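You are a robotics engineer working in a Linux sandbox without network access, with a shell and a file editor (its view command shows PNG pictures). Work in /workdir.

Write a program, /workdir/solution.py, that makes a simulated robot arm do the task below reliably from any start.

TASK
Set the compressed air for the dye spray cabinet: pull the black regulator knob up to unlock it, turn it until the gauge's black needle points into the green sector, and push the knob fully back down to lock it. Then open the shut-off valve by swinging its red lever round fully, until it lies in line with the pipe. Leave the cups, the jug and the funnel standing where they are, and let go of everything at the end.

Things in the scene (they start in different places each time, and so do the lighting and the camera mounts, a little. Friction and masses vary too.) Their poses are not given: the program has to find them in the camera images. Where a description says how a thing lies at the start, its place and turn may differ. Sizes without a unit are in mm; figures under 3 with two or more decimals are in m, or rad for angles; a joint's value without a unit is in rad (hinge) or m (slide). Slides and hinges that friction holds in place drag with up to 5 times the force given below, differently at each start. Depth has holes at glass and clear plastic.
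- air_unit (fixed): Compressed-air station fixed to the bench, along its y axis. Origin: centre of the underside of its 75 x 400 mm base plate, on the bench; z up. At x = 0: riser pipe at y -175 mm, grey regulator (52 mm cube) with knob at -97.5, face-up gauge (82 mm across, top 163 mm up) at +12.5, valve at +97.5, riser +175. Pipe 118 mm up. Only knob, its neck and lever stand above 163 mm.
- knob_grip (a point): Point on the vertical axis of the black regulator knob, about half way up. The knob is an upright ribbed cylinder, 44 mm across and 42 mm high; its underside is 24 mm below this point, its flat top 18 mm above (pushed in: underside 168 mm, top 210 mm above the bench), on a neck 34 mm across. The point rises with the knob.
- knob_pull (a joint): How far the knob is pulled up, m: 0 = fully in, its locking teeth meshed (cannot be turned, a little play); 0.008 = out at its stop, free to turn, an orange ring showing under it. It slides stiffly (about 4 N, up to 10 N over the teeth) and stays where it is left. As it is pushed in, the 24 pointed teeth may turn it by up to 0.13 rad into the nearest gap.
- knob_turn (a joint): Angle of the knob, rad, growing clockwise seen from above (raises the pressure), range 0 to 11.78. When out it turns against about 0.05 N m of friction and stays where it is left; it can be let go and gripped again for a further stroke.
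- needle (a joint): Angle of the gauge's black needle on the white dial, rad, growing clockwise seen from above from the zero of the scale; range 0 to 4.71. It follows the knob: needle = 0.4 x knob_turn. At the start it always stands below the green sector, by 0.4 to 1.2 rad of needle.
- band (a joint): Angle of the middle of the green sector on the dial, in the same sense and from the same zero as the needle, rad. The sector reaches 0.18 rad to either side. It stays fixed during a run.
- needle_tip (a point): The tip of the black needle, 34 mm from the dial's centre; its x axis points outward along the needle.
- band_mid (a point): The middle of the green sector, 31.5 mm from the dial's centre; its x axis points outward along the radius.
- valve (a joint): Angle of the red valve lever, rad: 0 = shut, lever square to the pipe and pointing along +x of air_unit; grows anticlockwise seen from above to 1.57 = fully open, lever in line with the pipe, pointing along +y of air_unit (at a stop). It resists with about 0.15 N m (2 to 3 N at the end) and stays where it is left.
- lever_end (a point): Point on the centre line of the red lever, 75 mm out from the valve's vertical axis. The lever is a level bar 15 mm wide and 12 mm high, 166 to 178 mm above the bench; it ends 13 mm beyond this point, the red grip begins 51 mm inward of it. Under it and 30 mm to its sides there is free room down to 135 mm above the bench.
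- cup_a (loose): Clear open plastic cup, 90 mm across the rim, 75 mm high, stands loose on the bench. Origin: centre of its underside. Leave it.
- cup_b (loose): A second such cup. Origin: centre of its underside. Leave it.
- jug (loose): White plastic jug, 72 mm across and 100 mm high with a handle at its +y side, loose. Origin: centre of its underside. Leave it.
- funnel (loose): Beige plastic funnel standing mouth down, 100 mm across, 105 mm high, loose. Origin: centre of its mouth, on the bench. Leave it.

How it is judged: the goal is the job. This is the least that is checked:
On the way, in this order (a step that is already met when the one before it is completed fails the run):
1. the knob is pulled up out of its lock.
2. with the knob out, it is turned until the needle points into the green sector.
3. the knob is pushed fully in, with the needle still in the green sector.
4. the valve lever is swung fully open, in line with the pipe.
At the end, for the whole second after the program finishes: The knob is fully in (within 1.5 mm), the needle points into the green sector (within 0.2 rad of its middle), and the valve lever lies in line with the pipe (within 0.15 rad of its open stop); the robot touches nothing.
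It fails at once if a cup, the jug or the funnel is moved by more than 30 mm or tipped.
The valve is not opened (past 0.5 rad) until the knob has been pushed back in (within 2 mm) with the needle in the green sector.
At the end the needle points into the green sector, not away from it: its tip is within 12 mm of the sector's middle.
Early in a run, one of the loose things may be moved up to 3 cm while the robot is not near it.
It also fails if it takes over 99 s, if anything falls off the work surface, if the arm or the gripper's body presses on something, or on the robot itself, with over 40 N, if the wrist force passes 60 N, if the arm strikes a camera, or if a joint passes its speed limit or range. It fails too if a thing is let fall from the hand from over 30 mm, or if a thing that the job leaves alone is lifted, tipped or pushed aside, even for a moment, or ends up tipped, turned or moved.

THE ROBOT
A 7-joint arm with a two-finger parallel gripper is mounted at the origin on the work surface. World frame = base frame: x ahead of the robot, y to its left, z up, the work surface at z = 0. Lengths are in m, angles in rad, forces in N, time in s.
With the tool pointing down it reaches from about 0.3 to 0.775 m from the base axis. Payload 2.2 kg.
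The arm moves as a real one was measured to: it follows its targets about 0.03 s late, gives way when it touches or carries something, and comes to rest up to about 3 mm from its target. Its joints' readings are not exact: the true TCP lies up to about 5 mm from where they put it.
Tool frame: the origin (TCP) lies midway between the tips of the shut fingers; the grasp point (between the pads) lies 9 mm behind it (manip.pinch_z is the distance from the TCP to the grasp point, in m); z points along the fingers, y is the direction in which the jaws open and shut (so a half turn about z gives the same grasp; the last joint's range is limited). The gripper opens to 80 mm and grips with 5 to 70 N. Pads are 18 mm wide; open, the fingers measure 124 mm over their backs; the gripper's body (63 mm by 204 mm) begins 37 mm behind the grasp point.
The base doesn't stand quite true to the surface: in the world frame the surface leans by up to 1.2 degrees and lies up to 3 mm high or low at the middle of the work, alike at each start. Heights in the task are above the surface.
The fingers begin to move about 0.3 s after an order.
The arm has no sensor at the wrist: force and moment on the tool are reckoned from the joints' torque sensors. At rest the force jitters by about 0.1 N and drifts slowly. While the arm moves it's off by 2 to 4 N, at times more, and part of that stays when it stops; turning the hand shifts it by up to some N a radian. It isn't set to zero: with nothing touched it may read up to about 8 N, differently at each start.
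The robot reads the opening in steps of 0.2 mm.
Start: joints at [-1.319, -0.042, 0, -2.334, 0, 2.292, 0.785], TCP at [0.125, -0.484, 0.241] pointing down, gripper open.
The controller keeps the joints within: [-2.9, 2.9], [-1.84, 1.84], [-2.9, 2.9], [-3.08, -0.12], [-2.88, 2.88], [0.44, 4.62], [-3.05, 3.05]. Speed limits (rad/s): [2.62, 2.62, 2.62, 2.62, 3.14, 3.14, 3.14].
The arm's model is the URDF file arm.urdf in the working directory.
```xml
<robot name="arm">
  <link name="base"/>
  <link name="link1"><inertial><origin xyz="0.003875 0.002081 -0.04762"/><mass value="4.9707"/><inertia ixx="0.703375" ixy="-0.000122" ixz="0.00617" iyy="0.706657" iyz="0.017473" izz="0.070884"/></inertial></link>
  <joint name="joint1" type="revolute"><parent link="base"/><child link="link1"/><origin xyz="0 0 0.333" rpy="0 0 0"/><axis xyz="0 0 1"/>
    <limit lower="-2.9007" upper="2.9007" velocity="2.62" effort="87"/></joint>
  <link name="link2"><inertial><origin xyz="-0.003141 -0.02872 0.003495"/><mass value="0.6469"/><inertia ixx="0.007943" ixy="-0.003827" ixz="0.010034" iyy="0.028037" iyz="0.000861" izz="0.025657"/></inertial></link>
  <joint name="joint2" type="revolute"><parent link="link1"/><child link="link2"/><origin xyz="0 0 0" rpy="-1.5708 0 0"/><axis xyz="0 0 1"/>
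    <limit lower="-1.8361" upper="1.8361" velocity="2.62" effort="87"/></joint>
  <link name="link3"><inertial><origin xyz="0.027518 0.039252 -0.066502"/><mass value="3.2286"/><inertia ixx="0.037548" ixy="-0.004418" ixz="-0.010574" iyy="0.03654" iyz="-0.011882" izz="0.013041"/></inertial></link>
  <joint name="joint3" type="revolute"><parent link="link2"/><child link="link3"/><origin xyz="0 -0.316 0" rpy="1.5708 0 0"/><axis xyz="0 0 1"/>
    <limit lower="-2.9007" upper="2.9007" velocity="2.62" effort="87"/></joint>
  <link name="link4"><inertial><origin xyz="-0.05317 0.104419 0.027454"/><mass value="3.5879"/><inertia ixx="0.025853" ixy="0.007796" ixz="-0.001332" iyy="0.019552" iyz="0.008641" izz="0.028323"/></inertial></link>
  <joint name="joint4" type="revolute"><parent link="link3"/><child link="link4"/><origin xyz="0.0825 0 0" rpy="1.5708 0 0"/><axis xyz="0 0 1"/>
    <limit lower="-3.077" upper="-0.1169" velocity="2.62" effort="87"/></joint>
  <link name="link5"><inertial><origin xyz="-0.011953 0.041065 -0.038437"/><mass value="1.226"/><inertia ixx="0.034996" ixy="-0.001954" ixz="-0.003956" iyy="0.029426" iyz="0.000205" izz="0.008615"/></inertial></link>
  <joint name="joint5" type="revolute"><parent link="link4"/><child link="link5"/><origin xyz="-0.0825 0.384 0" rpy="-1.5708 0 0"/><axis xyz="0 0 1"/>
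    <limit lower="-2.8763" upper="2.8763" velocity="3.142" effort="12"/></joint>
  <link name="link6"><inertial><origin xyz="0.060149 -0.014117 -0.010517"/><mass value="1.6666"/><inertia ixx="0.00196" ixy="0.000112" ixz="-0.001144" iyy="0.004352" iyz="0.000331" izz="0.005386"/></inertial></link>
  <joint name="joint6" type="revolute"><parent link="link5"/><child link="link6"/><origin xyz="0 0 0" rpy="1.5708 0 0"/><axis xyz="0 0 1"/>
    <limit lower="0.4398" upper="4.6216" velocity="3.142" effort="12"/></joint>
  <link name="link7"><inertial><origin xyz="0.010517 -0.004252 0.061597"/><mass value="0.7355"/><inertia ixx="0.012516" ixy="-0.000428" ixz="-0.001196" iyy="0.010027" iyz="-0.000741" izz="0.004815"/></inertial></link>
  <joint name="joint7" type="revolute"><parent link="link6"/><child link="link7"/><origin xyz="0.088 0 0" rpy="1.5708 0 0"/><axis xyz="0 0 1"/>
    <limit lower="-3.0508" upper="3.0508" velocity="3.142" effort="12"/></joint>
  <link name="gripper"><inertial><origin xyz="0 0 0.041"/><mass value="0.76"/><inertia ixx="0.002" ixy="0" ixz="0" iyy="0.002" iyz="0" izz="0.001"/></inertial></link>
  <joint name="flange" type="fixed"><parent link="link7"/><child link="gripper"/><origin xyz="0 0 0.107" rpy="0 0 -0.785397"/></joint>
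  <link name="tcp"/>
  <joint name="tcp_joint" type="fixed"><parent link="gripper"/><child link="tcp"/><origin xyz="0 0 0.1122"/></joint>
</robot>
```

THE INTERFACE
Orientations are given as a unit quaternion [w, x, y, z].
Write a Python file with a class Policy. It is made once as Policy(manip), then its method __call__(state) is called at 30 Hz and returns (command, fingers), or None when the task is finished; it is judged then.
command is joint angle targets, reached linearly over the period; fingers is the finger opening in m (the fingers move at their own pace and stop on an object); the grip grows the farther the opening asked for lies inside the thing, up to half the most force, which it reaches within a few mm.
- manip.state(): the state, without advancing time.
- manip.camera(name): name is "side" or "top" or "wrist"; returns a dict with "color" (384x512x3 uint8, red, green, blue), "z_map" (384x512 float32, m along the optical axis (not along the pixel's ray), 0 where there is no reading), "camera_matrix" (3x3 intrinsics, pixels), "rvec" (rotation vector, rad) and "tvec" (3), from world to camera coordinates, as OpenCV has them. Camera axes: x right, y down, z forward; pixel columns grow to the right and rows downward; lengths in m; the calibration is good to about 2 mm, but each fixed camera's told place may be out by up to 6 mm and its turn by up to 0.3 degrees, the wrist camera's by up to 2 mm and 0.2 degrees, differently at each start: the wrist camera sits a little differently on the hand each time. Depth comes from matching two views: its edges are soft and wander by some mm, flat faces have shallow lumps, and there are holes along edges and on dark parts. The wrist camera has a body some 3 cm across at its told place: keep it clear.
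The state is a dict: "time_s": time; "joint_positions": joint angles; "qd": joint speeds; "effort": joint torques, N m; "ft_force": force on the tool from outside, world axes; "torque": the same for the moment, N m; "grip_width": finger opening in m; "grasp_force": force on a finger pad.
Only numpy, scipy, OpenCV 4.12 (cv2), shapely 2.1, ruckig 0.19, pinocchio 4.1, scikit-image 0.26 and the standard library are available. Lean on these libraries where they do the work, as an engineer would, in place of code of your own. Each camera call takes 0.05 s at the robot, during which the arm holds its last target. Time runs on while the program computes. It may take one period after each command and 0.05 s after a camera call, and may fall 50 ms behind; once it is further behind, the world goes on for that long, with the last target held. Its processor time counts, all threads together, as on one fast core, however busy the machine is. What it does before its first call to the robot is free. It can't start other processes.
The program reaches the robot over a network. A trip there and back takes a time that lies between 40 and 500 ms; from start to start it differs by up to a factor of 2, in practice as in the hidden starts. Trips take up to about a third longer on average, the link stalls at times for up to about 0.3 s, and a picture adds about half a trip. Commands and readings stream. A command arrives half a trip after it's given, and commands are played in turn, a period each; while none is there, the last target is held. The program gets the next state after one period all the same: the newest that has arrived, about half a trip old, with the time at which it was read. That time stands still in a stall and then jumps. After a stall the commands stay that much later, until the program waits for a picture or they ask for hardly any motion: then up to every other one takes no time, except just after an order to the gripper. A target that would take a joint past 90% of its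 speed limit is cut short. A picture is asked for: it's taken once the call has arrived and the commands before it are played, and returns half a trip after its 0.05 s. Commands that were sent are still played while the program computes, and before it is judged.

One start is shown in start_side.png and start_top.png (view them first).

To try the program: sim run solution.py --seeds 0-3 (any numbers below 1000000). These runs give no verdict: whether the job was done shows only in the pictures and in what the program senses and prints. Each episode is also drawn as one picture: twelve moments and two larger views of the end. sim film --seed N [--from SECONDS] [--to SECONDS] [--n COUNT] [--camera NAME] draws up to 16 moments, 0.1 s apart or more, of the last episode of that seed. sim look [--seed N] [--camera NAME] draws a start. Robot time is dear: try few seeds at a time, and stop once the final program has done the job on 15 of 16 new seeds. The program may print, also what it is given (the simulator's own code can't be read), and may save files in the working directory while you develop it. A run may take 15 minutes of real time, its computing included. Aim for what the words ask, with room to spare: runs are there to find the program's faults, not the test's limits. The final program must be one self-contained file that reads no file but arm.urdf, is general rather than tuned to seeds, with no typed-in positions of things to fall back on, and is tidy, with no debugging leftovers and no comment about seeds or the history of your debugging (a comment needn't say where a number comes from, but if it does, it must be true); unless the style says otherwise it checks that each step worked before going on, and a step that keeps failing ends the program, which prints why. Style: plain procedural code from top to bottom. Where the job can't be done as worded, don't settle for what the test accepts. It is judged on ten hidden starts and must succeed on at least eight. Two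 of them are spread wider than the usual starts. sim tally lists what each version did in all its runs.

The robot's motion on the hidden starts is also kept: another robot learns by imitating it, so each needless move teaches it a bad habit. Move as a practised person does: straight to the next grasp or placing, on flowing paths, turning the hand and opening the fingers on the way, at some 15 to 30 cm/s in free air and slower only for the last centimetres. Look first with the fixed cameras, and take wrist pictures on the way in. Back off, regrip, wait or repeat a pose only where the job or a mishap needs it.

View /workdir/start_side.png

View /workdir/start_top.png

```bash
cd /workdir; ls -la; sim --help; sim run --help; sim look --help; sim film --help; nproc; which python python3; python3 -c "import cv2, pinocchio, ruckig; print('ok')"
```

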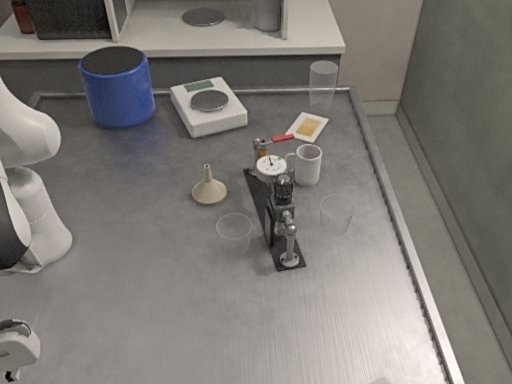

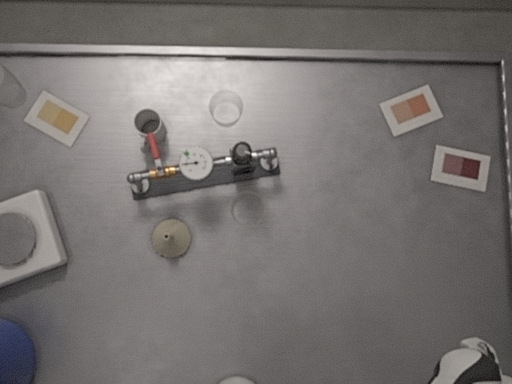

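```text
total 520
drwxr-xr-x  3 agent agent   4096 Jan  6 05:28 .
drwxr-xr-x 23 root  root    4096 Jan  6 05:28 ..
-rw-r--r--  1 agent agent   3568 Jan  1  1970 arm.urdf
drwxr-xr-x  2 agent agent   4096 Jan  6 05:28 pics
-rw-r--r--  1 agent agent 252995 Jan  1  1970 start_side.png
-rw-r--r--  1 agent agent 261094 Jan  1  1970 start_top.png
usage: sim [-h] {run,look,film,tally} ...

positional arguments:
  {run,look,film,tally}

options:
  -h, --help            show this help message and exit
usage: sim run [-h] [--seeds SEEDS] [--film] program

positional arguments:
  program

options:
  -h, --help     show this help message and exit
  --seeds SEEDS
  --film
usage: sim look [-h] [--seed SEED] [--camera CAMERA]

options:
  -h, --help       show this help message and exit
  --seed SEED
  --camera CAMERA
usage: sim film [-h] [--seed SEED] [--from START] [--to STOP] [--n N]
                [--camera CAMERA]

options:
  -h, --help       show this help message and exit
  --seed SEED
  --from START
  --to STOP
  --n N
  --camera CAMERA
4
/bin/python
/bin/python3
ok
```

```bash
cd /workdir; for s in 1 2 3 4 5 6; do sim look --seed $s --camera top; done; sim look --seed 1 --camera wrist; sim look --seed 1; ls pics; sim tally
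```

```text
picture: /workdir/pics/look_1.png
picture: /workdir/pics/look_2.png
picture: /workdir/pics/look_3.png
picture: /workdir/pics/look_4.png
picture: /workdir/pics/look_5.png
picture: /workdir/pics/look_6.png
picture: /workdir/pics/look_7.png
picture: /workdir/pics/look_8.png
look_1.png
look_2.png
look_3.png
look_4.png
look_5.png
look_6.png
look_7.png
look_8.png
no runs yet
```

```bash
cd /workdir; python3 -c "
import cv2,numpy as np
im=[cv2.imread(f'pics/look_{i}.png') for i in range(1,9)]
print([i.shape for i in im])
im=[cv2.resize(i,(512,384)) for i in im]+[np.zeros((384,512,3),np.uint8)]
cv2.imwrite('m.png',np.vstack([np.hstack(im[i:i+3]) for i in (0,3,6)]))"
```

View /workdir/m.png

```text
[(384, 512, 3), (384, 512, 3), (384, 512, 3), (384, 512, 3), (384, 512, 3), (384, 512, 3), (384, 512, 3), (384, 512, 3)]
```

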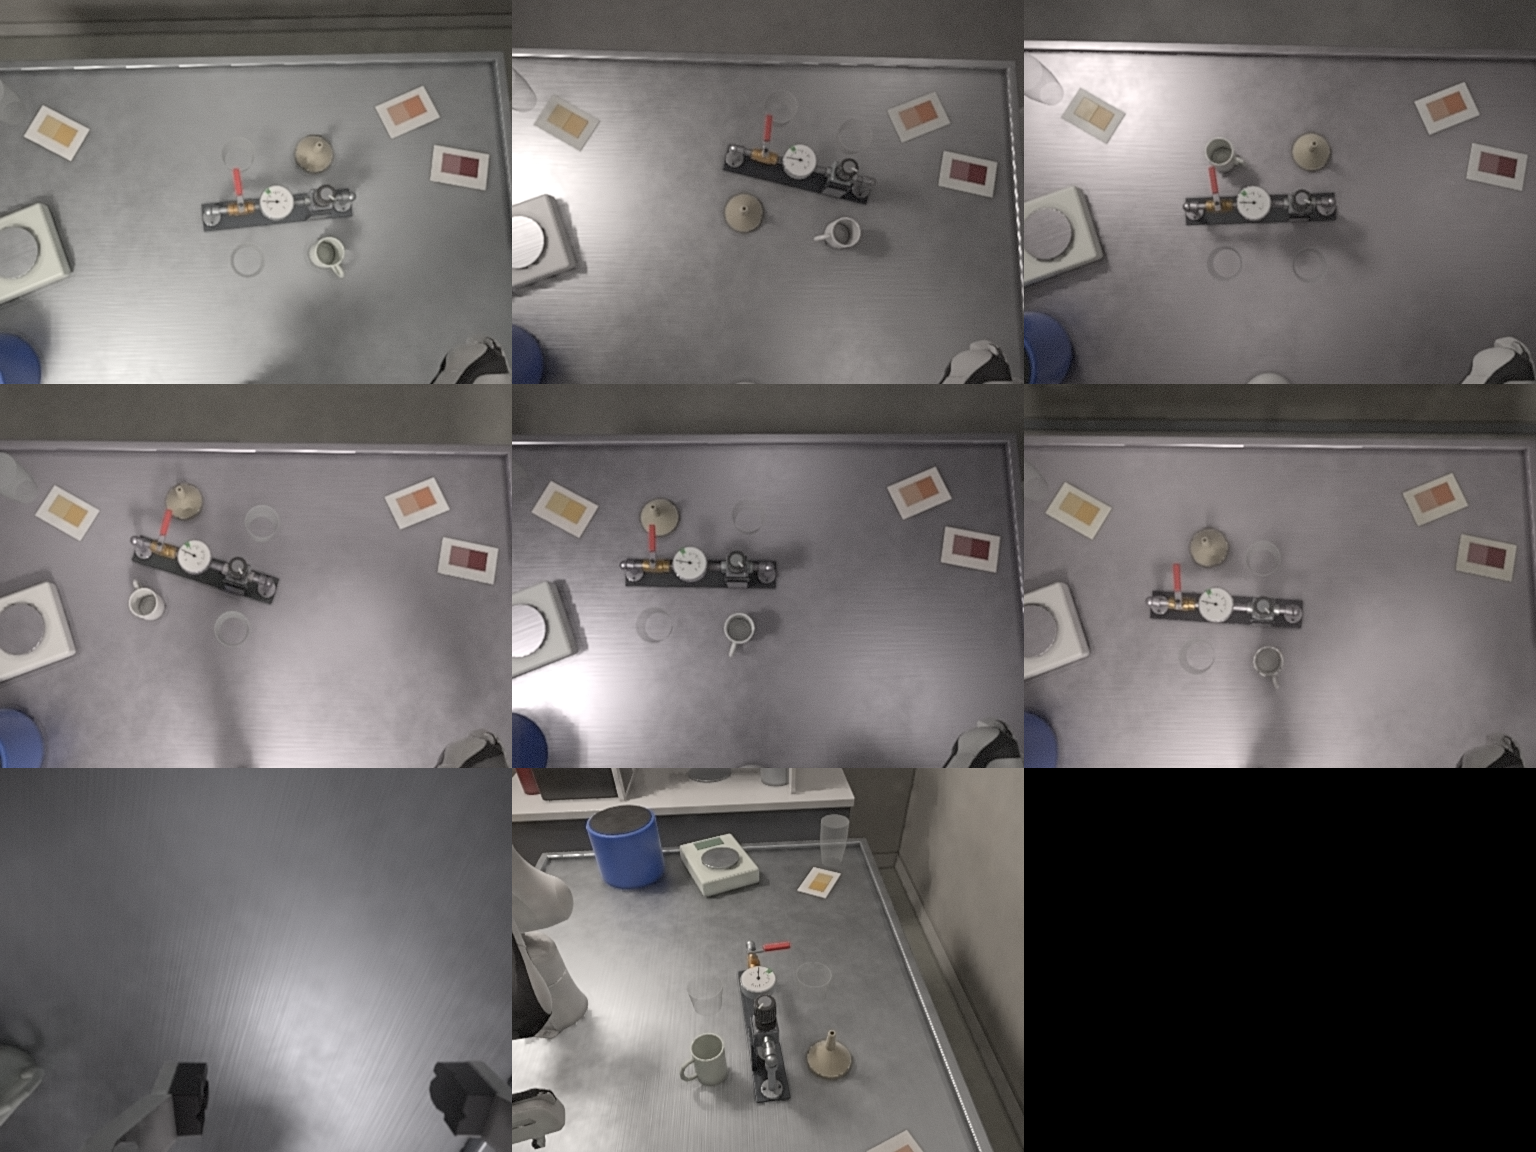

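```bash
cd /workdir; mkdir -p dev; cat > dev/probe0.py <<'E'
import pickle, time, numpy as np
class Policy:
    def __init__(s, manip):
        s.m=manip
    def __call__(s, st):
        print(st, s.m.pinch_z, [a for a in dir(s.m) if not a.startswith('_')])
        d={'state':st}
        for n in ('top','side','wrist'):
            d[n]=s.m.camera(n); print(n, s.m.state()['time_s'])
        pickle.dump(d,open('dev/p0_%d.pkl'%(int(time.time()*1000)%10**8),'wb'))
        return None
E
sim run dev/probe0.py --seeds 1-4; ls dev
```

```text
seed 1: ran (1.95 s)
  peaks (forces smoothed over 0.04 s; joint_speed as a share of its limit): {'wrist_N': 0.05, 'joint_speed': 0.0}
  printed:
    {'time_s': 0.0, 'joint_positions': array([-1.31909763e+00, -4.19374559e-02,  1.02497212e-04, -2.33600887e+00,
            4.04358933e-05,  2.29215625e+00,  7.85413577e-01]), 'qd': array([-6.62683933e-04,  2.95326168e-05,  1.03972402e-03,  6.65735170e-04,
            2.96726710e-04,  8.18867329e-04,  5.77698509e-04]), 'effort': array([  0.72300383, -27.6386249 ,   0.73005982,  21.10841851,
             0.50033924,   2.35673403,   0.09459314]), 'ft_force': array([-0.25052581, -2.96815881, -0.75478377]), 'torque': array([-0.00924146, -0.00340847, -0.00750632]), 'grasp_force': 0.0, 'grip_width': 0.080442} 0.0088 ['Unreachable', 'camera', 'pinch_z', 'state']
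    top 0.175
    side 0.3833
    wrist 0.5917
seed 2: ran (2.1 s)
  peaks (forces smoothed over 0.04 s; joint_speed as a share of its limit): {'wrist_N': 0.05, 'joint_speed': 0.0}
  printed:
    {'time_s': 0.0, 'joint_positions': array([-1.31907917e+00, -4.19369865e-02,  1.11316150e-04, -2.33599650e+00,
            2.55176770e-05,  2.29216725e+00,  7.85422715e-01]), 'qd': array([ 0.00051887,  0.00034868,  0.00065545, -0.0006094 ,  0.00019798,
            0.00041073,  0.00033044]), 'effort': array([  0.29954619, -28.58282817,   0.29021981,  22.76912695,
             0.31193281,   2.81436808,   0.08656366]), 'ft_force': array([-0.15565559, -0.05108201, -2.74355276]), 'torque': array([ 3.29058836e-02, -2.10227761e-01,  1.57393632e-05]), 'grasp_force': 0.0, 'grip_width': 0.080442} 0.0088 ['Unreachable', 'camera', 'pinch_z', 'state']
    top 0.2
    side 0.4583
    wrist 0.7333
seed 3: ran (2.11 s)
  peaks (forces smoothed over 0.04 s; joint_speed as a share of its limit): {'wrist_N': 0.05, 'joint_speed': 0.0}
  printed:
    {'time_s': 0.0, 'joint_positions': array([-1.31909247e+00, -4.19394538e-02,  9.76207873e-05, -2.33599806e+00,
            5.88906535e-05,  2.29214903e+00,  7.85427038e-01]), 'qd': array([ 1.01334764e-04,  5.06547368e-04,  1.82337289e-05, -4.23155694e-04,
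           -1.89548545e-04, -2.74991833e-04,  2.26127704e-04]), 'effort': array([ -0.50959702, -26.27040402,  -0.53478351,  20.93696128,
             0.41662301,   2.4664868 ,   0.15993645]), 'ft_force': array([1.2185758 , 0.86574639, 1.81436451]), 'torque': array([-0.02205298, -0.08291371,  0.04746128]), 'grasp_force': 0.0, 'grip_width': 0.080442} 0.0088 ['Unreachable', 'camera', 'pinch_z', 'state']
    top 0.1917
    side 0.4667
    wrist 0.7417
seed 4: ran (2.24 s)
  peaks (forces smoothed over 0.04 s; joint_speed as a share of its limit): {'wrist_N': 0.05, 'joint_speed': 0.0}
  printed:
    {'time_s': 0.0, 'joint_positions': array([-1.31909440e+00, -4.19368786e-02,  1.07444143e-04, -2.33598706e+00,
            4.32961893e-05,  2.29214809e+00,  7.85397283e-01]), 'qd': array([-2.11033158e-04, -2.91460237e-04, -1.91135142e-04,  1.62398758e-04,
            1.17233975e-04,  5.14734360e-05,  2.24053758e-04]), 'effort': array([  2.11397686, -27.582232  ,   2.06795724,  21.86831118,
             1.14020578,   2.62940882,   0.27603883]), 'ft_force': array([-4.02013972, -1.12824893, -0.76077741]), 'torque': array([-0.19186497,  0.57272063,  0.20625573]), 'grasp_force': 0.0, 'grip_width': 0.080442} 0.0088 ['Unreachable', 'camera', 'pinch_z', 'state']
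    top 0.2333
    side 0.55
    wrist 0.8583
4 run
p0_13385090.pkl
p0_13385380.pkl
p0_13385439.pkl
p0_13385729.pkl
probe0.py
```

```bash
cd /workdir; cat > dev/a.py <<'E'
import pickle,glob,numpy as np,cv2,pinocchio as pin
np.set_printoptions(precision=4,suppress=True)
m=pin.buildModelFromUrdf('arm.urdf');D=m.createData();f=m.getFrameId('tcp')
rows=[]
for p in sorted(glob.glob('dev/p0_*')):
    d=pickle.load(open(p,'rb'))
    pin.framesForwardKinematics(m,D,d['state']['joint_positions']);T=D.oMf[f].homogeneous
    print(T)
    for n in ('top','side','wrist'):
        c=d[n];R=cv2.Rodrigues(np.array(c['rvec']))[0];C=np.eye(4);C[:3,:3]=R.T;C[:3,3]=-R.T@np.ravel(c['tvec'])
        print(n,list(c),np.ravel(c['camera_matrix']),C[:3,3],C[:3,2])
        if n=='wrist':print(np.linalg.inv(T)@C)
    c=d['top'];R=cv2.Rodrigues(np.array(c['rvec']))[0];K=c['camera_matrix'];v,u=np.mgrid[:384,:512];z=c['z_map']
    P=(np.dstack([(u-K[0,2])/K[0,0]*z,(v-K[1,2])/K[1,1]*z,z])-np.ravel(c['tvec']))@R
    h=cv2.applyColorMap(np.clip(P[...,2]/0.25*255,0,255).astype(np.uint8),cv2.COLORMAP_TURBO);h[z==0]=0
    rows.append(cv2.resize(np.hstack([c['color'][100:280,100:380,::-1],h[100:280,100:380]]),None,fx=2.5,fy=2.5))
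cv2.imwrite('m.png',np.vstack(rows))
E
python3 dev/a.py
```

View /workdir/m.png

```text
[[ 0.2491 -0.9685 -0.0005  0.1244]
 [-0.9685 -0.2491  0.0018 -0.4835]
 [-0.0019 -0.     -1.      0.2405]
 [ 0.      0.      0.      1.    ]]
top ['color', 'z_map', 'camera_matrix', 'rvec', 'tvec'] [481.6292   0.     239.7771   0.     481.6292 192.9845   0.       0.
   1.    ] [0.3674 0.03   1.2896] [ 0.1497 -0.0288 -0.9883]
side ['color', 'z_map', 'camera_matrix', 'rvec', 'tvec'] [472.6891   0.     254.6404   0.     472.6891 189.8387   0.       0.
   1.    ] [ 0.5083 -0.8076  0.9543] [ 0.0381  0.6962 -0.7168]
wrist ['color', 'z_map', 'camera_matrix', 'rvec', 'tvec'] [320.1878   0.     254.5036   0.     320.1878 191.9904   0.       0.
   1.    ] [ 0.1673 -0.5541  0.3318] [-0.0908  0.3548 -0.9305]
[[-0.0008 -0.9312 -0.3644  0.0789]
 [ 1.     -0.0007 -0.0004 -0.0239]
 [ 0.0002 -0.3644  0.9312 -0.0914]
 [ 0.      0.      0.      1.    ]]
[[ 0.2491 -0.9685 -0.0004  0.1244]
 [-0.9685 -0.2491  0.0019 -0.4835]
 [-0.0019 -0.     -1.      0.2405]
 [ 0.      0.      0.      1.    ]]
top ['color', 'z_map', 'camera_matrix', 'rvec', 'tvec'] [481.6292   0.     239.7771   0.     481.6292 192.9845   0.       0.
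   1.    ] [0.3559 0.0131 1.2845] [ 0.1542 -0.0035 -0.988 ]
side ['color', 'z_map', 'camera_matrix', 'rvec', 'tvec'] [472.6891   0.     254.6404   0.     472.6891 189.8387   0.       0.
   1.    ] [ 0.5119 -0.8116  0.9326] [ 0.0234  0.7148 -0.6989]
wrist ['color', 'z_map', 'camera_matrix', 'rvec', 'tvec'] [320.1878   0.     254.5036   0.     320.1878 191.9904   0.       0.
   1.    ] [ 0.1673 -0.5541  0.3318] [-0.0908  0.3548 -0.9305]
[[-0.0008 -0.9312 -0.3644  0.0789]
 [ 1.     -0.0007 -0.0004 -0.0239]
 [ 0.0001 -0.3644  0.9312 -0.0914]
 [ 0.      0.      0.      1.    ]]
[[ 0.2491 -0.9685 -0.0004  0.1244]
 [-0.9685 -0.2491  0.0019 -0.4835]
 [-0.0019 -0.     -1.      0.2405]
 [ 0.      0.      0.      1.    ]]
top ['color', 'z_map', 'camera_matrix', 'rvec', 'tvec'] [481.6292   0.     239.7771   0.     481.6292 192.9845   0.       0.
   1.    ] [0.3804 0.0133 1.2905] [ 0.1196  0.0059 -0.9928]
side ['color', 'z_map', 'camera_matrix', 'rvec', 'tvec'] [472.6891   0.     254.6404   0.     472.6891 189.8387   0.       0.
   1.    ] [ 0.4918 -0.8021  0.9189] [ 0.0327  0.7146 -0.6987]
wrist ['color', 'z_map', 'camera_matrix', 'rvec', 'tvec'] [320.1878   0.     254.5036   0.     320.1878 191.9904   0.       0.
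   1.    ] [ 0.1673 -0.5541  0.3318] [-0.0908  0.3548 -0.9305]
[[-0.0008 -0.9312 -0.3644  0.0789]
 [ 1.     -0.0007 -0.0004 -0.0239]
 [ 0.0001 -0.3644  0.9312 -0.0914]
 [ 0.      0.      0.      1.    ]]
[[ 0.2491 -0.9685 -0.0004  0.1244]
 [-0.9685 -0.2491  0.0019 -0.4835]
 [-0.0019 -0.     -1.      0.2405]
 [ 0.      0.      0.      1.    ]]
top ['color', 'z_map', 'camera_matrix', 'rvec', 'tvec'] [481.6292   0.     239.7771   0.     481.6292 192.9845   0.       0.
   1.    ] [ 0.357  -0.      1.2879] [ 0.1561  0.0114 -0.9877]
side ['color', 'z_map', 'camera_matrix', 'rvec', 'tvec'] [472.6891   0.     254.6404   0.     472.6891 189.8387   0.       0.
   1.    ] [ 0.5276 -0.8387  0.9471] [-0.0129  0.7175 -0.6964]
wrist ['color', 'z_map', 'camera_matrix', 'rvec', 'tvec'] [320.1878   0.     254.5036   0.     320.1878 191.9904   0.       0.
   1.    ] [ 0.1673 -0.5541  0.3318] [-0.0908  0.3548 -0.9305]
[[-0.0008 -0.9312 -0.3644  0.0789]
 [ 1.     -0.0007 -0.0004 -0.0239]
 [ 0.0001 -0.3644  0.9312 -0.0914]
 [ 0.      0.      0.      1.    ]]
```

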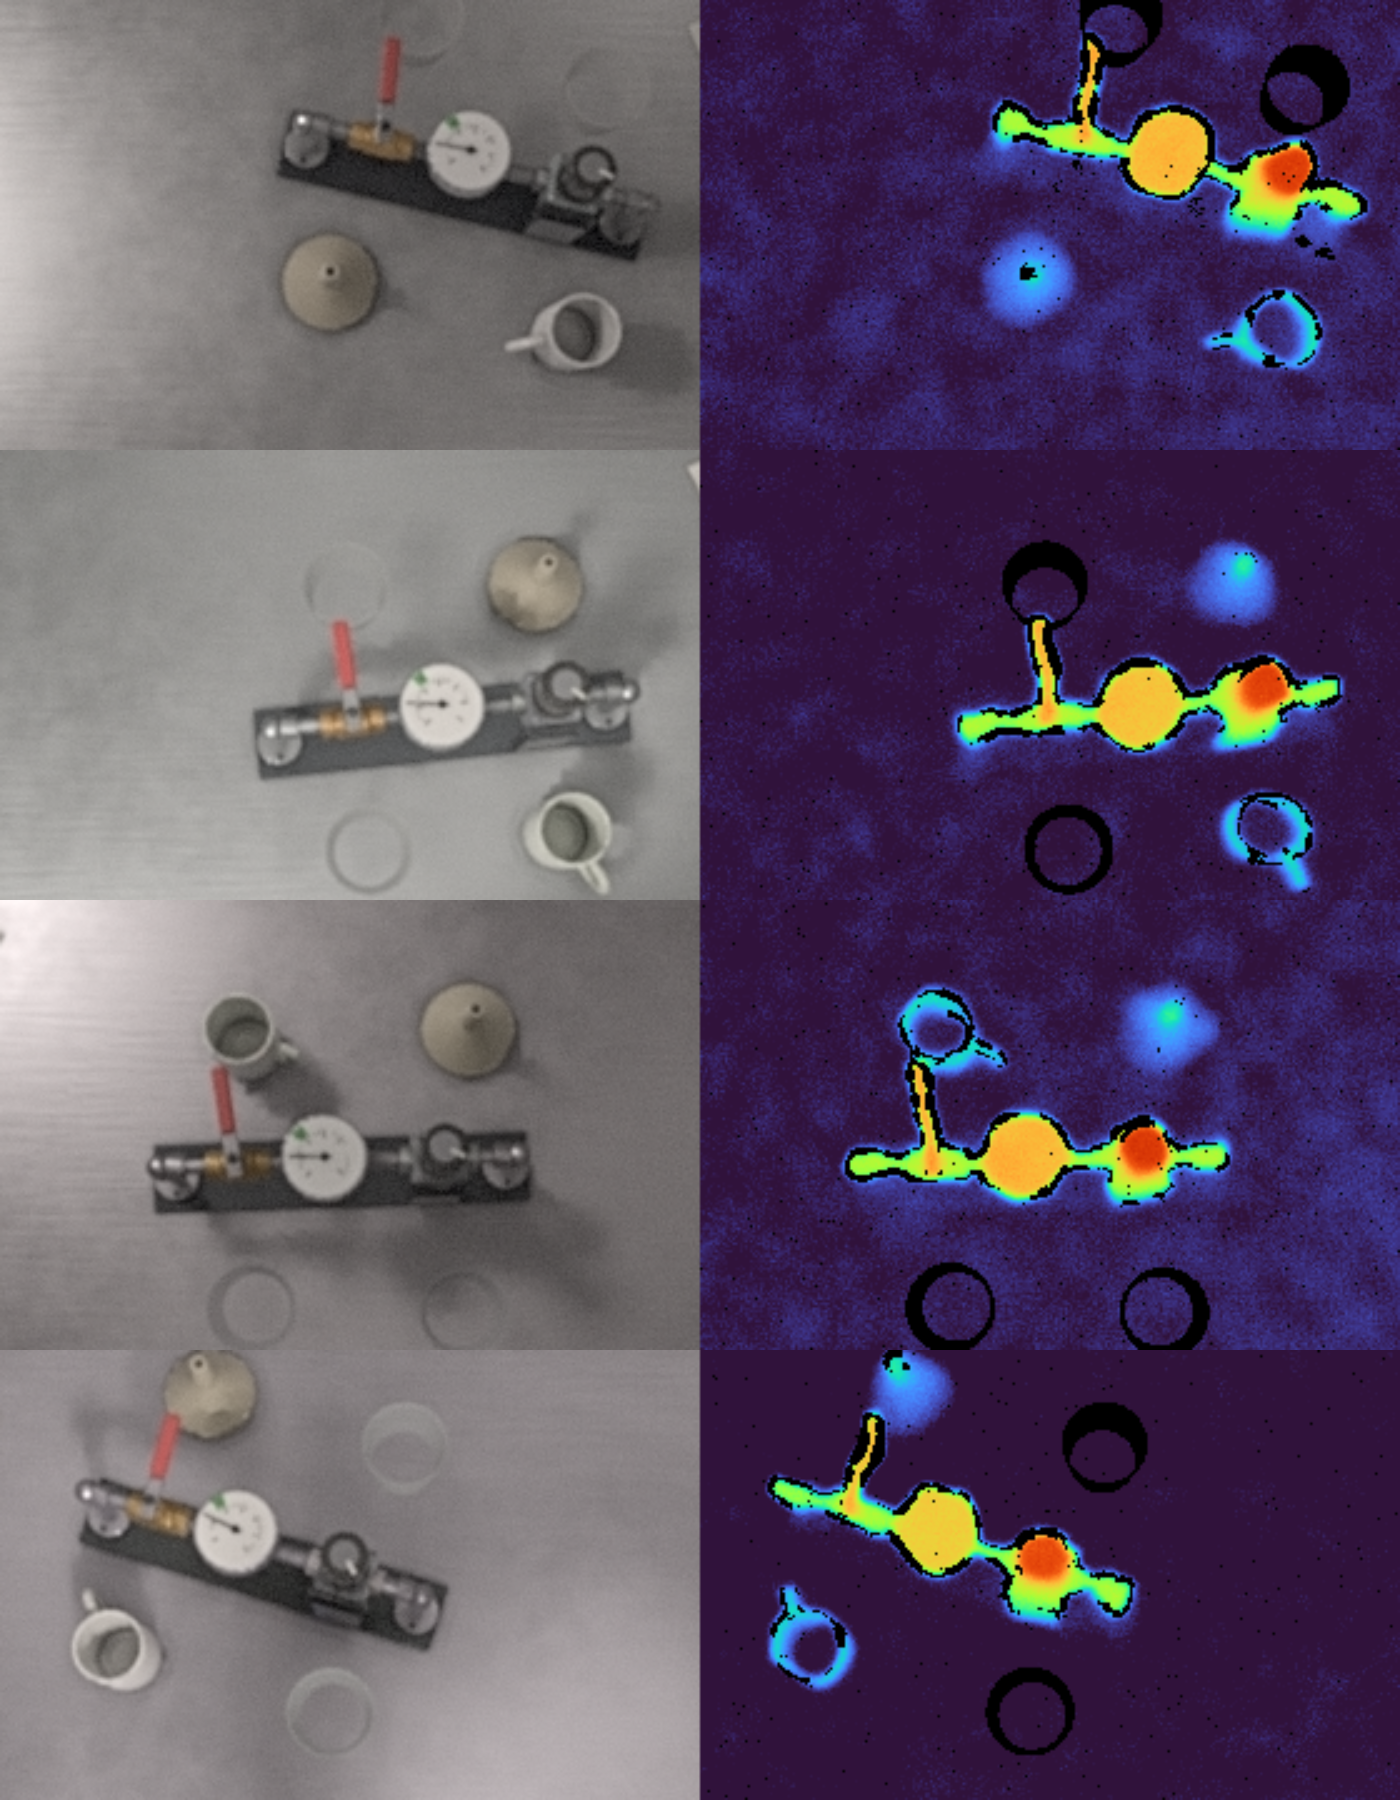

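```bash
cd /workdir; cat > dev/probe1.py <<'E'
import pickle, time, numpy as np, cv2, pinocchio as pin
from scipy import ndimage
from scipy.spatial.transform import Rotation as Rot
DT=1/30
MODEL=pin.buildModelFromUrdf('arm.urdf');DATA=MODEL.createData();TCP=MODEL.getFrameId('tcp')
def fk(q):
    pin.framesForwardKinematics(MODEL,DATA,q);return DATA.oMf[TCP].homogeneous.copy()
def ik(T,q):
    q=q.copy()
    for _ in range(20):
        C=fk(q);e=np.r_[T[:3,3]-C[:3,3],pin.log3(T[:3,:3]@C[:3,:3].T)]
        if np.abs(e).max()<1e-6:break
        J=pin.computeFrameJacobian(MODEL,DATA,q,TCP,pin.LOCAL_WORLD_ALIGNED)
        f=[0,1,3,4,5,6];q[f]+=np.linalg.solve(J[:,f],e)
    return q
def cloud(c):
    R=cv2.Rodrigues(np.array(c['rvec']))[0];K=c['camera_matrix'];v,u=np.mgrid[:384,:512];z=c['z_map']
    P=(np.dstack([(u-K[0,2])/K[0,0]*z,(v-K[1,2])/K[1,1]*z,z])-np.ravel(c['tvec']))@R
    P[z==0]=np.nan;return P
def coarse(c):
    P=cloud(c);p=P[::4,::4].reshape(-1,3);r=np.hypot(p[:,0],p[:,1])
    p=p[(r>.25)&(r<.8)&(p[:,0]>.1)&(abs(p[:,2])<.03)]
    A=np.c_[p[:,:2],np.ones(len(p))];k=np.ones(len(p),bool)
    for t in (.012,.008,.006,.006):
        w=np.linalg.lstsq(A[k],p[k,2],rcond=None)[0];k=abs(A@w-p[:,2])<t
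    H=P[...,2]-P[...,:2]@w[:2]-w[2]
    m=cv2.morphologyEx((abs(H-.163)<.012).astype(np.uint8),cv2.MORPH_OPEN,cv2.getStructuringElement(cv2.MORPH_ELLIPSE,(9,9)))
    L,n=ndimage.label(m)
    for i in range(1,n+1):
        g=P[L==i].mean(0);rad=np.sqrt(2*P[L==i][:,:2].var(0).sum())
        d=np.linalg.norm(P[...,:2]-g[:2],axis=2);kn=(abs(H-.21)<.012)&(abs(d-.11)<.035)
        if .03<rad<.05 and kn.sum()>50:
            print(w,g,rad,P[kn].mean(0),kn.sum());return w,g,P[kn].mean(0)
class Policy:
    def __init__(s,m): s.m=m;s.g=s.run();s.log=[];s.pics=[];s.f=.08
    def __call__(s,st):
        s.st=st;o=next(s.g,None)
        if o is None: pickle.dump((s.log,s.pics),open('dev/p1_%d.pkl'%(abs(s.U[1,3])*1e4),'wb'));return
        s.log.append((st,o,s.tag));return o
    def pose(s,x):
        T=np.eye(4);T[:3,:3]=Rot.from_euler('z',x[3]).as_matrix()@np.diag([1,-1,-1]);T[:3,3]=x[:3];return s.U@T
    def go(s,pts,T):
        pts=np.array([s.x]+pts,float);n=int(T/DT)
        for i in range(1,n+1):
            t=i/n;t=t**3*(10-15*t+6*t*t);p=pts
            while len(p)>1:p=p[:-1]*(1-t)+p[1:]*t
            s.q=ik(s.pose(p[0]),s.q);yield s.q,s.f
        s.x=pts[-1]
    def wait(s,T):
        for i in range(int(T/DT)):yield s.q,s.f
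    def pic(s,n='wrist'):
        c=s.m.camera(n);s.pics.append((n,c,s.m.state(),s.U,s.q));return c
    def run(s):
        c=s.m.camera('top');w,g,k=coarse(c)
        z=np.array([-w[0],-w[1],1]);z/=np.linalg.norm(z);y=g-k;y-=z*(y@z);y/=np.linalg.norm(y)
        U=np.eye(4);U[:3,:3]=np.c_[np.cross(y,z),y,z];U[:3,3]=g-.0125*y-.163*z;s.U=U
        s.q=s.st['joint_positions'].copy();s.pics.append(('top',c,s.st,U,s.q))
        T=np.linalg.inv(U)@fk(s.q);s.x=np.r_[T[:3,3],np.arctan2(T[1,0],T[0,0])]
        s.tag='in'
        yield from s.go([s.x+[0,0,.05,0],[0,-.0975,.33,2.5],[0,-.0975,.295,2.5]],3.5)
        yield from s.wait(.1);s.pic();yield from s.wait(.6);s.pic()
        s.tag='dn'
        yield from s.go([[0,-.0975,.23,2.5]],1);yield from s.wait(.6);s.pic()
        s.tag='mid';s.f=.05
        yield from s.go([[0,-.09,.28,2.],[.015,0,.275,0]],2.5);yield from s.wait(.6);s.pic()
        yield from s.go([[.065,.0975,.23,0]],1.2);yield from s.wait(.6);s.pic()
E
sim run dev/probe1.py --seeds 2-3; ls dev
cat > dev/b.py <<'E'
import pickle,glob,numpy as np,cv2,sys
sys.path.insert(0,'dev');from probe1 import *
np.set_printoptions(precision=2,suppress=True)
for j,p in enumerate(sorted(glob.glob('dev/p1_*'))):
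    log,pics=pickle.load(open(p,'rb'));rows=[]
    for n,c,st,U,q in pics[1:]:
        print(st['time_s'],(fk(st['joint_positions'])-fk(q))[:3,3]*1e3,(st['joint_positions']-q)*1e3,st['ft_force'])
        P=(cloud(c)-U[:3,3])@U[:3,:3]
        h=cv2.applyColorMap(np.clip(np.nan_to_num(P[...,2]-.13)/0.1*255,0,255).astype(np.uint8),cv2.COLORMAP_TURBO);h[c['z_map']==0]=0
        rows.append(np.vstack([c['color'][...,::-1],h]))
    cv2.imwrite(f'm{j}.png',np.hstack([rows[0]]+rows[2:]))
E
python3 dev/b.py
```

View /workdir/m0.png

View /workdir/m1.png

```text
seed 2: ran (13.66 s)
  peaks (forces smoothed over 0.04 s; joint_speed as a share of its limit): {'wrist_N': 1.09, 'joint_speed': 0.72}
  printed:
    [-0.00524513 -0.00334067  0.00639515] [ 0.61868348 -0.11433466  0.16685779] 0.03701058931083038 [ 0.59333285 -0.21926529  0.21132941] 205
seed 3: ran (13.66 s)
  peaks (forces smoothed over 0.04 s; joint_speed as a share of its limit): {'wrist_N': 1.14, 'joint_speed': 0.73}
  printed:
    [-0.009172   -0.00706884  0.0086645 ] [0.49442955 0.04541915 0.1681653 ] 0.0347569346045988 [ 0.4984663  -0.06512873  0.21269294] 199
seed 2 drawn, picture: /workdir/pics/film_6_2.png
seed 3 drawn, picture: /workdir/pics/film_6_3.png
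2 run
a.py
p0_13385090.pkl
p0_13385380.pkl
p0_13385439.pkl
p0_13385729.pkl
p1_1270.pkl
p1_317.pkl
probe0.py
probe1.py
4.0833 [-0.44 -0.28 -0.27] [-4.7  -1.42  5.21 -3.01 -4.25  2.68  4.26] [-2.17 -1.15 -1.39]
4.9583 [-0.44 -0.28 -0.28] [-4.7  -1.41  5.21 -3.01 -4.26  2.67  4.26] [-2.1  -0.99 -1.37]
6.825 [ 0.15 -0.35 -0.84] [-4.05  1.26  4.36 -0.66 -3.56  2.86  3.86] [-4.08  0.65 -1.77]
10.2 [-0.59  0.11 -0.86] [-3.6  -1.89  3.23 -5.37  1.78  4.81 -1.42] [-0.83  0.13 -2.82]
12.2917 [-0.2  -0.09 -1.1 ] [-2.66 -0.35  2.47 -3.71  1.04  4.42 -0.69] [-0.66  0.36 -2.63]
4.0583 [-0.3  -0.57  0.  ] [-4.9  -1.35  4.72 -1.83 -3.49  1.7   3.84] [-0.88 -3.64 -0.08]
4.9417 [-0.31 -0.57 -0.  ] [-4.91 -1.36  4.73 -1.83 -3.49  1.67  3.85] [-0.87 -3.58 -0.12]
6.8167 [ 0.18 -0.25 -0.77] [-3.48  1.32  3.46 -0.92 -2.03  3.25  3.05] [ 0.45 -1.67  0.33]
10.2083 [-0.67 -0.22 -0.79] [-4.02 -1.85  3.01 -4.73  2.68  4.5  -2.28] [-2.02  0.14  0.13]
12.2833 [-0.55 -0.35 -0.85] [-3.29  0.11  2.68 -1.96  0.92  0.8  -0.91] [-1.94  0.35 -1.42]
```

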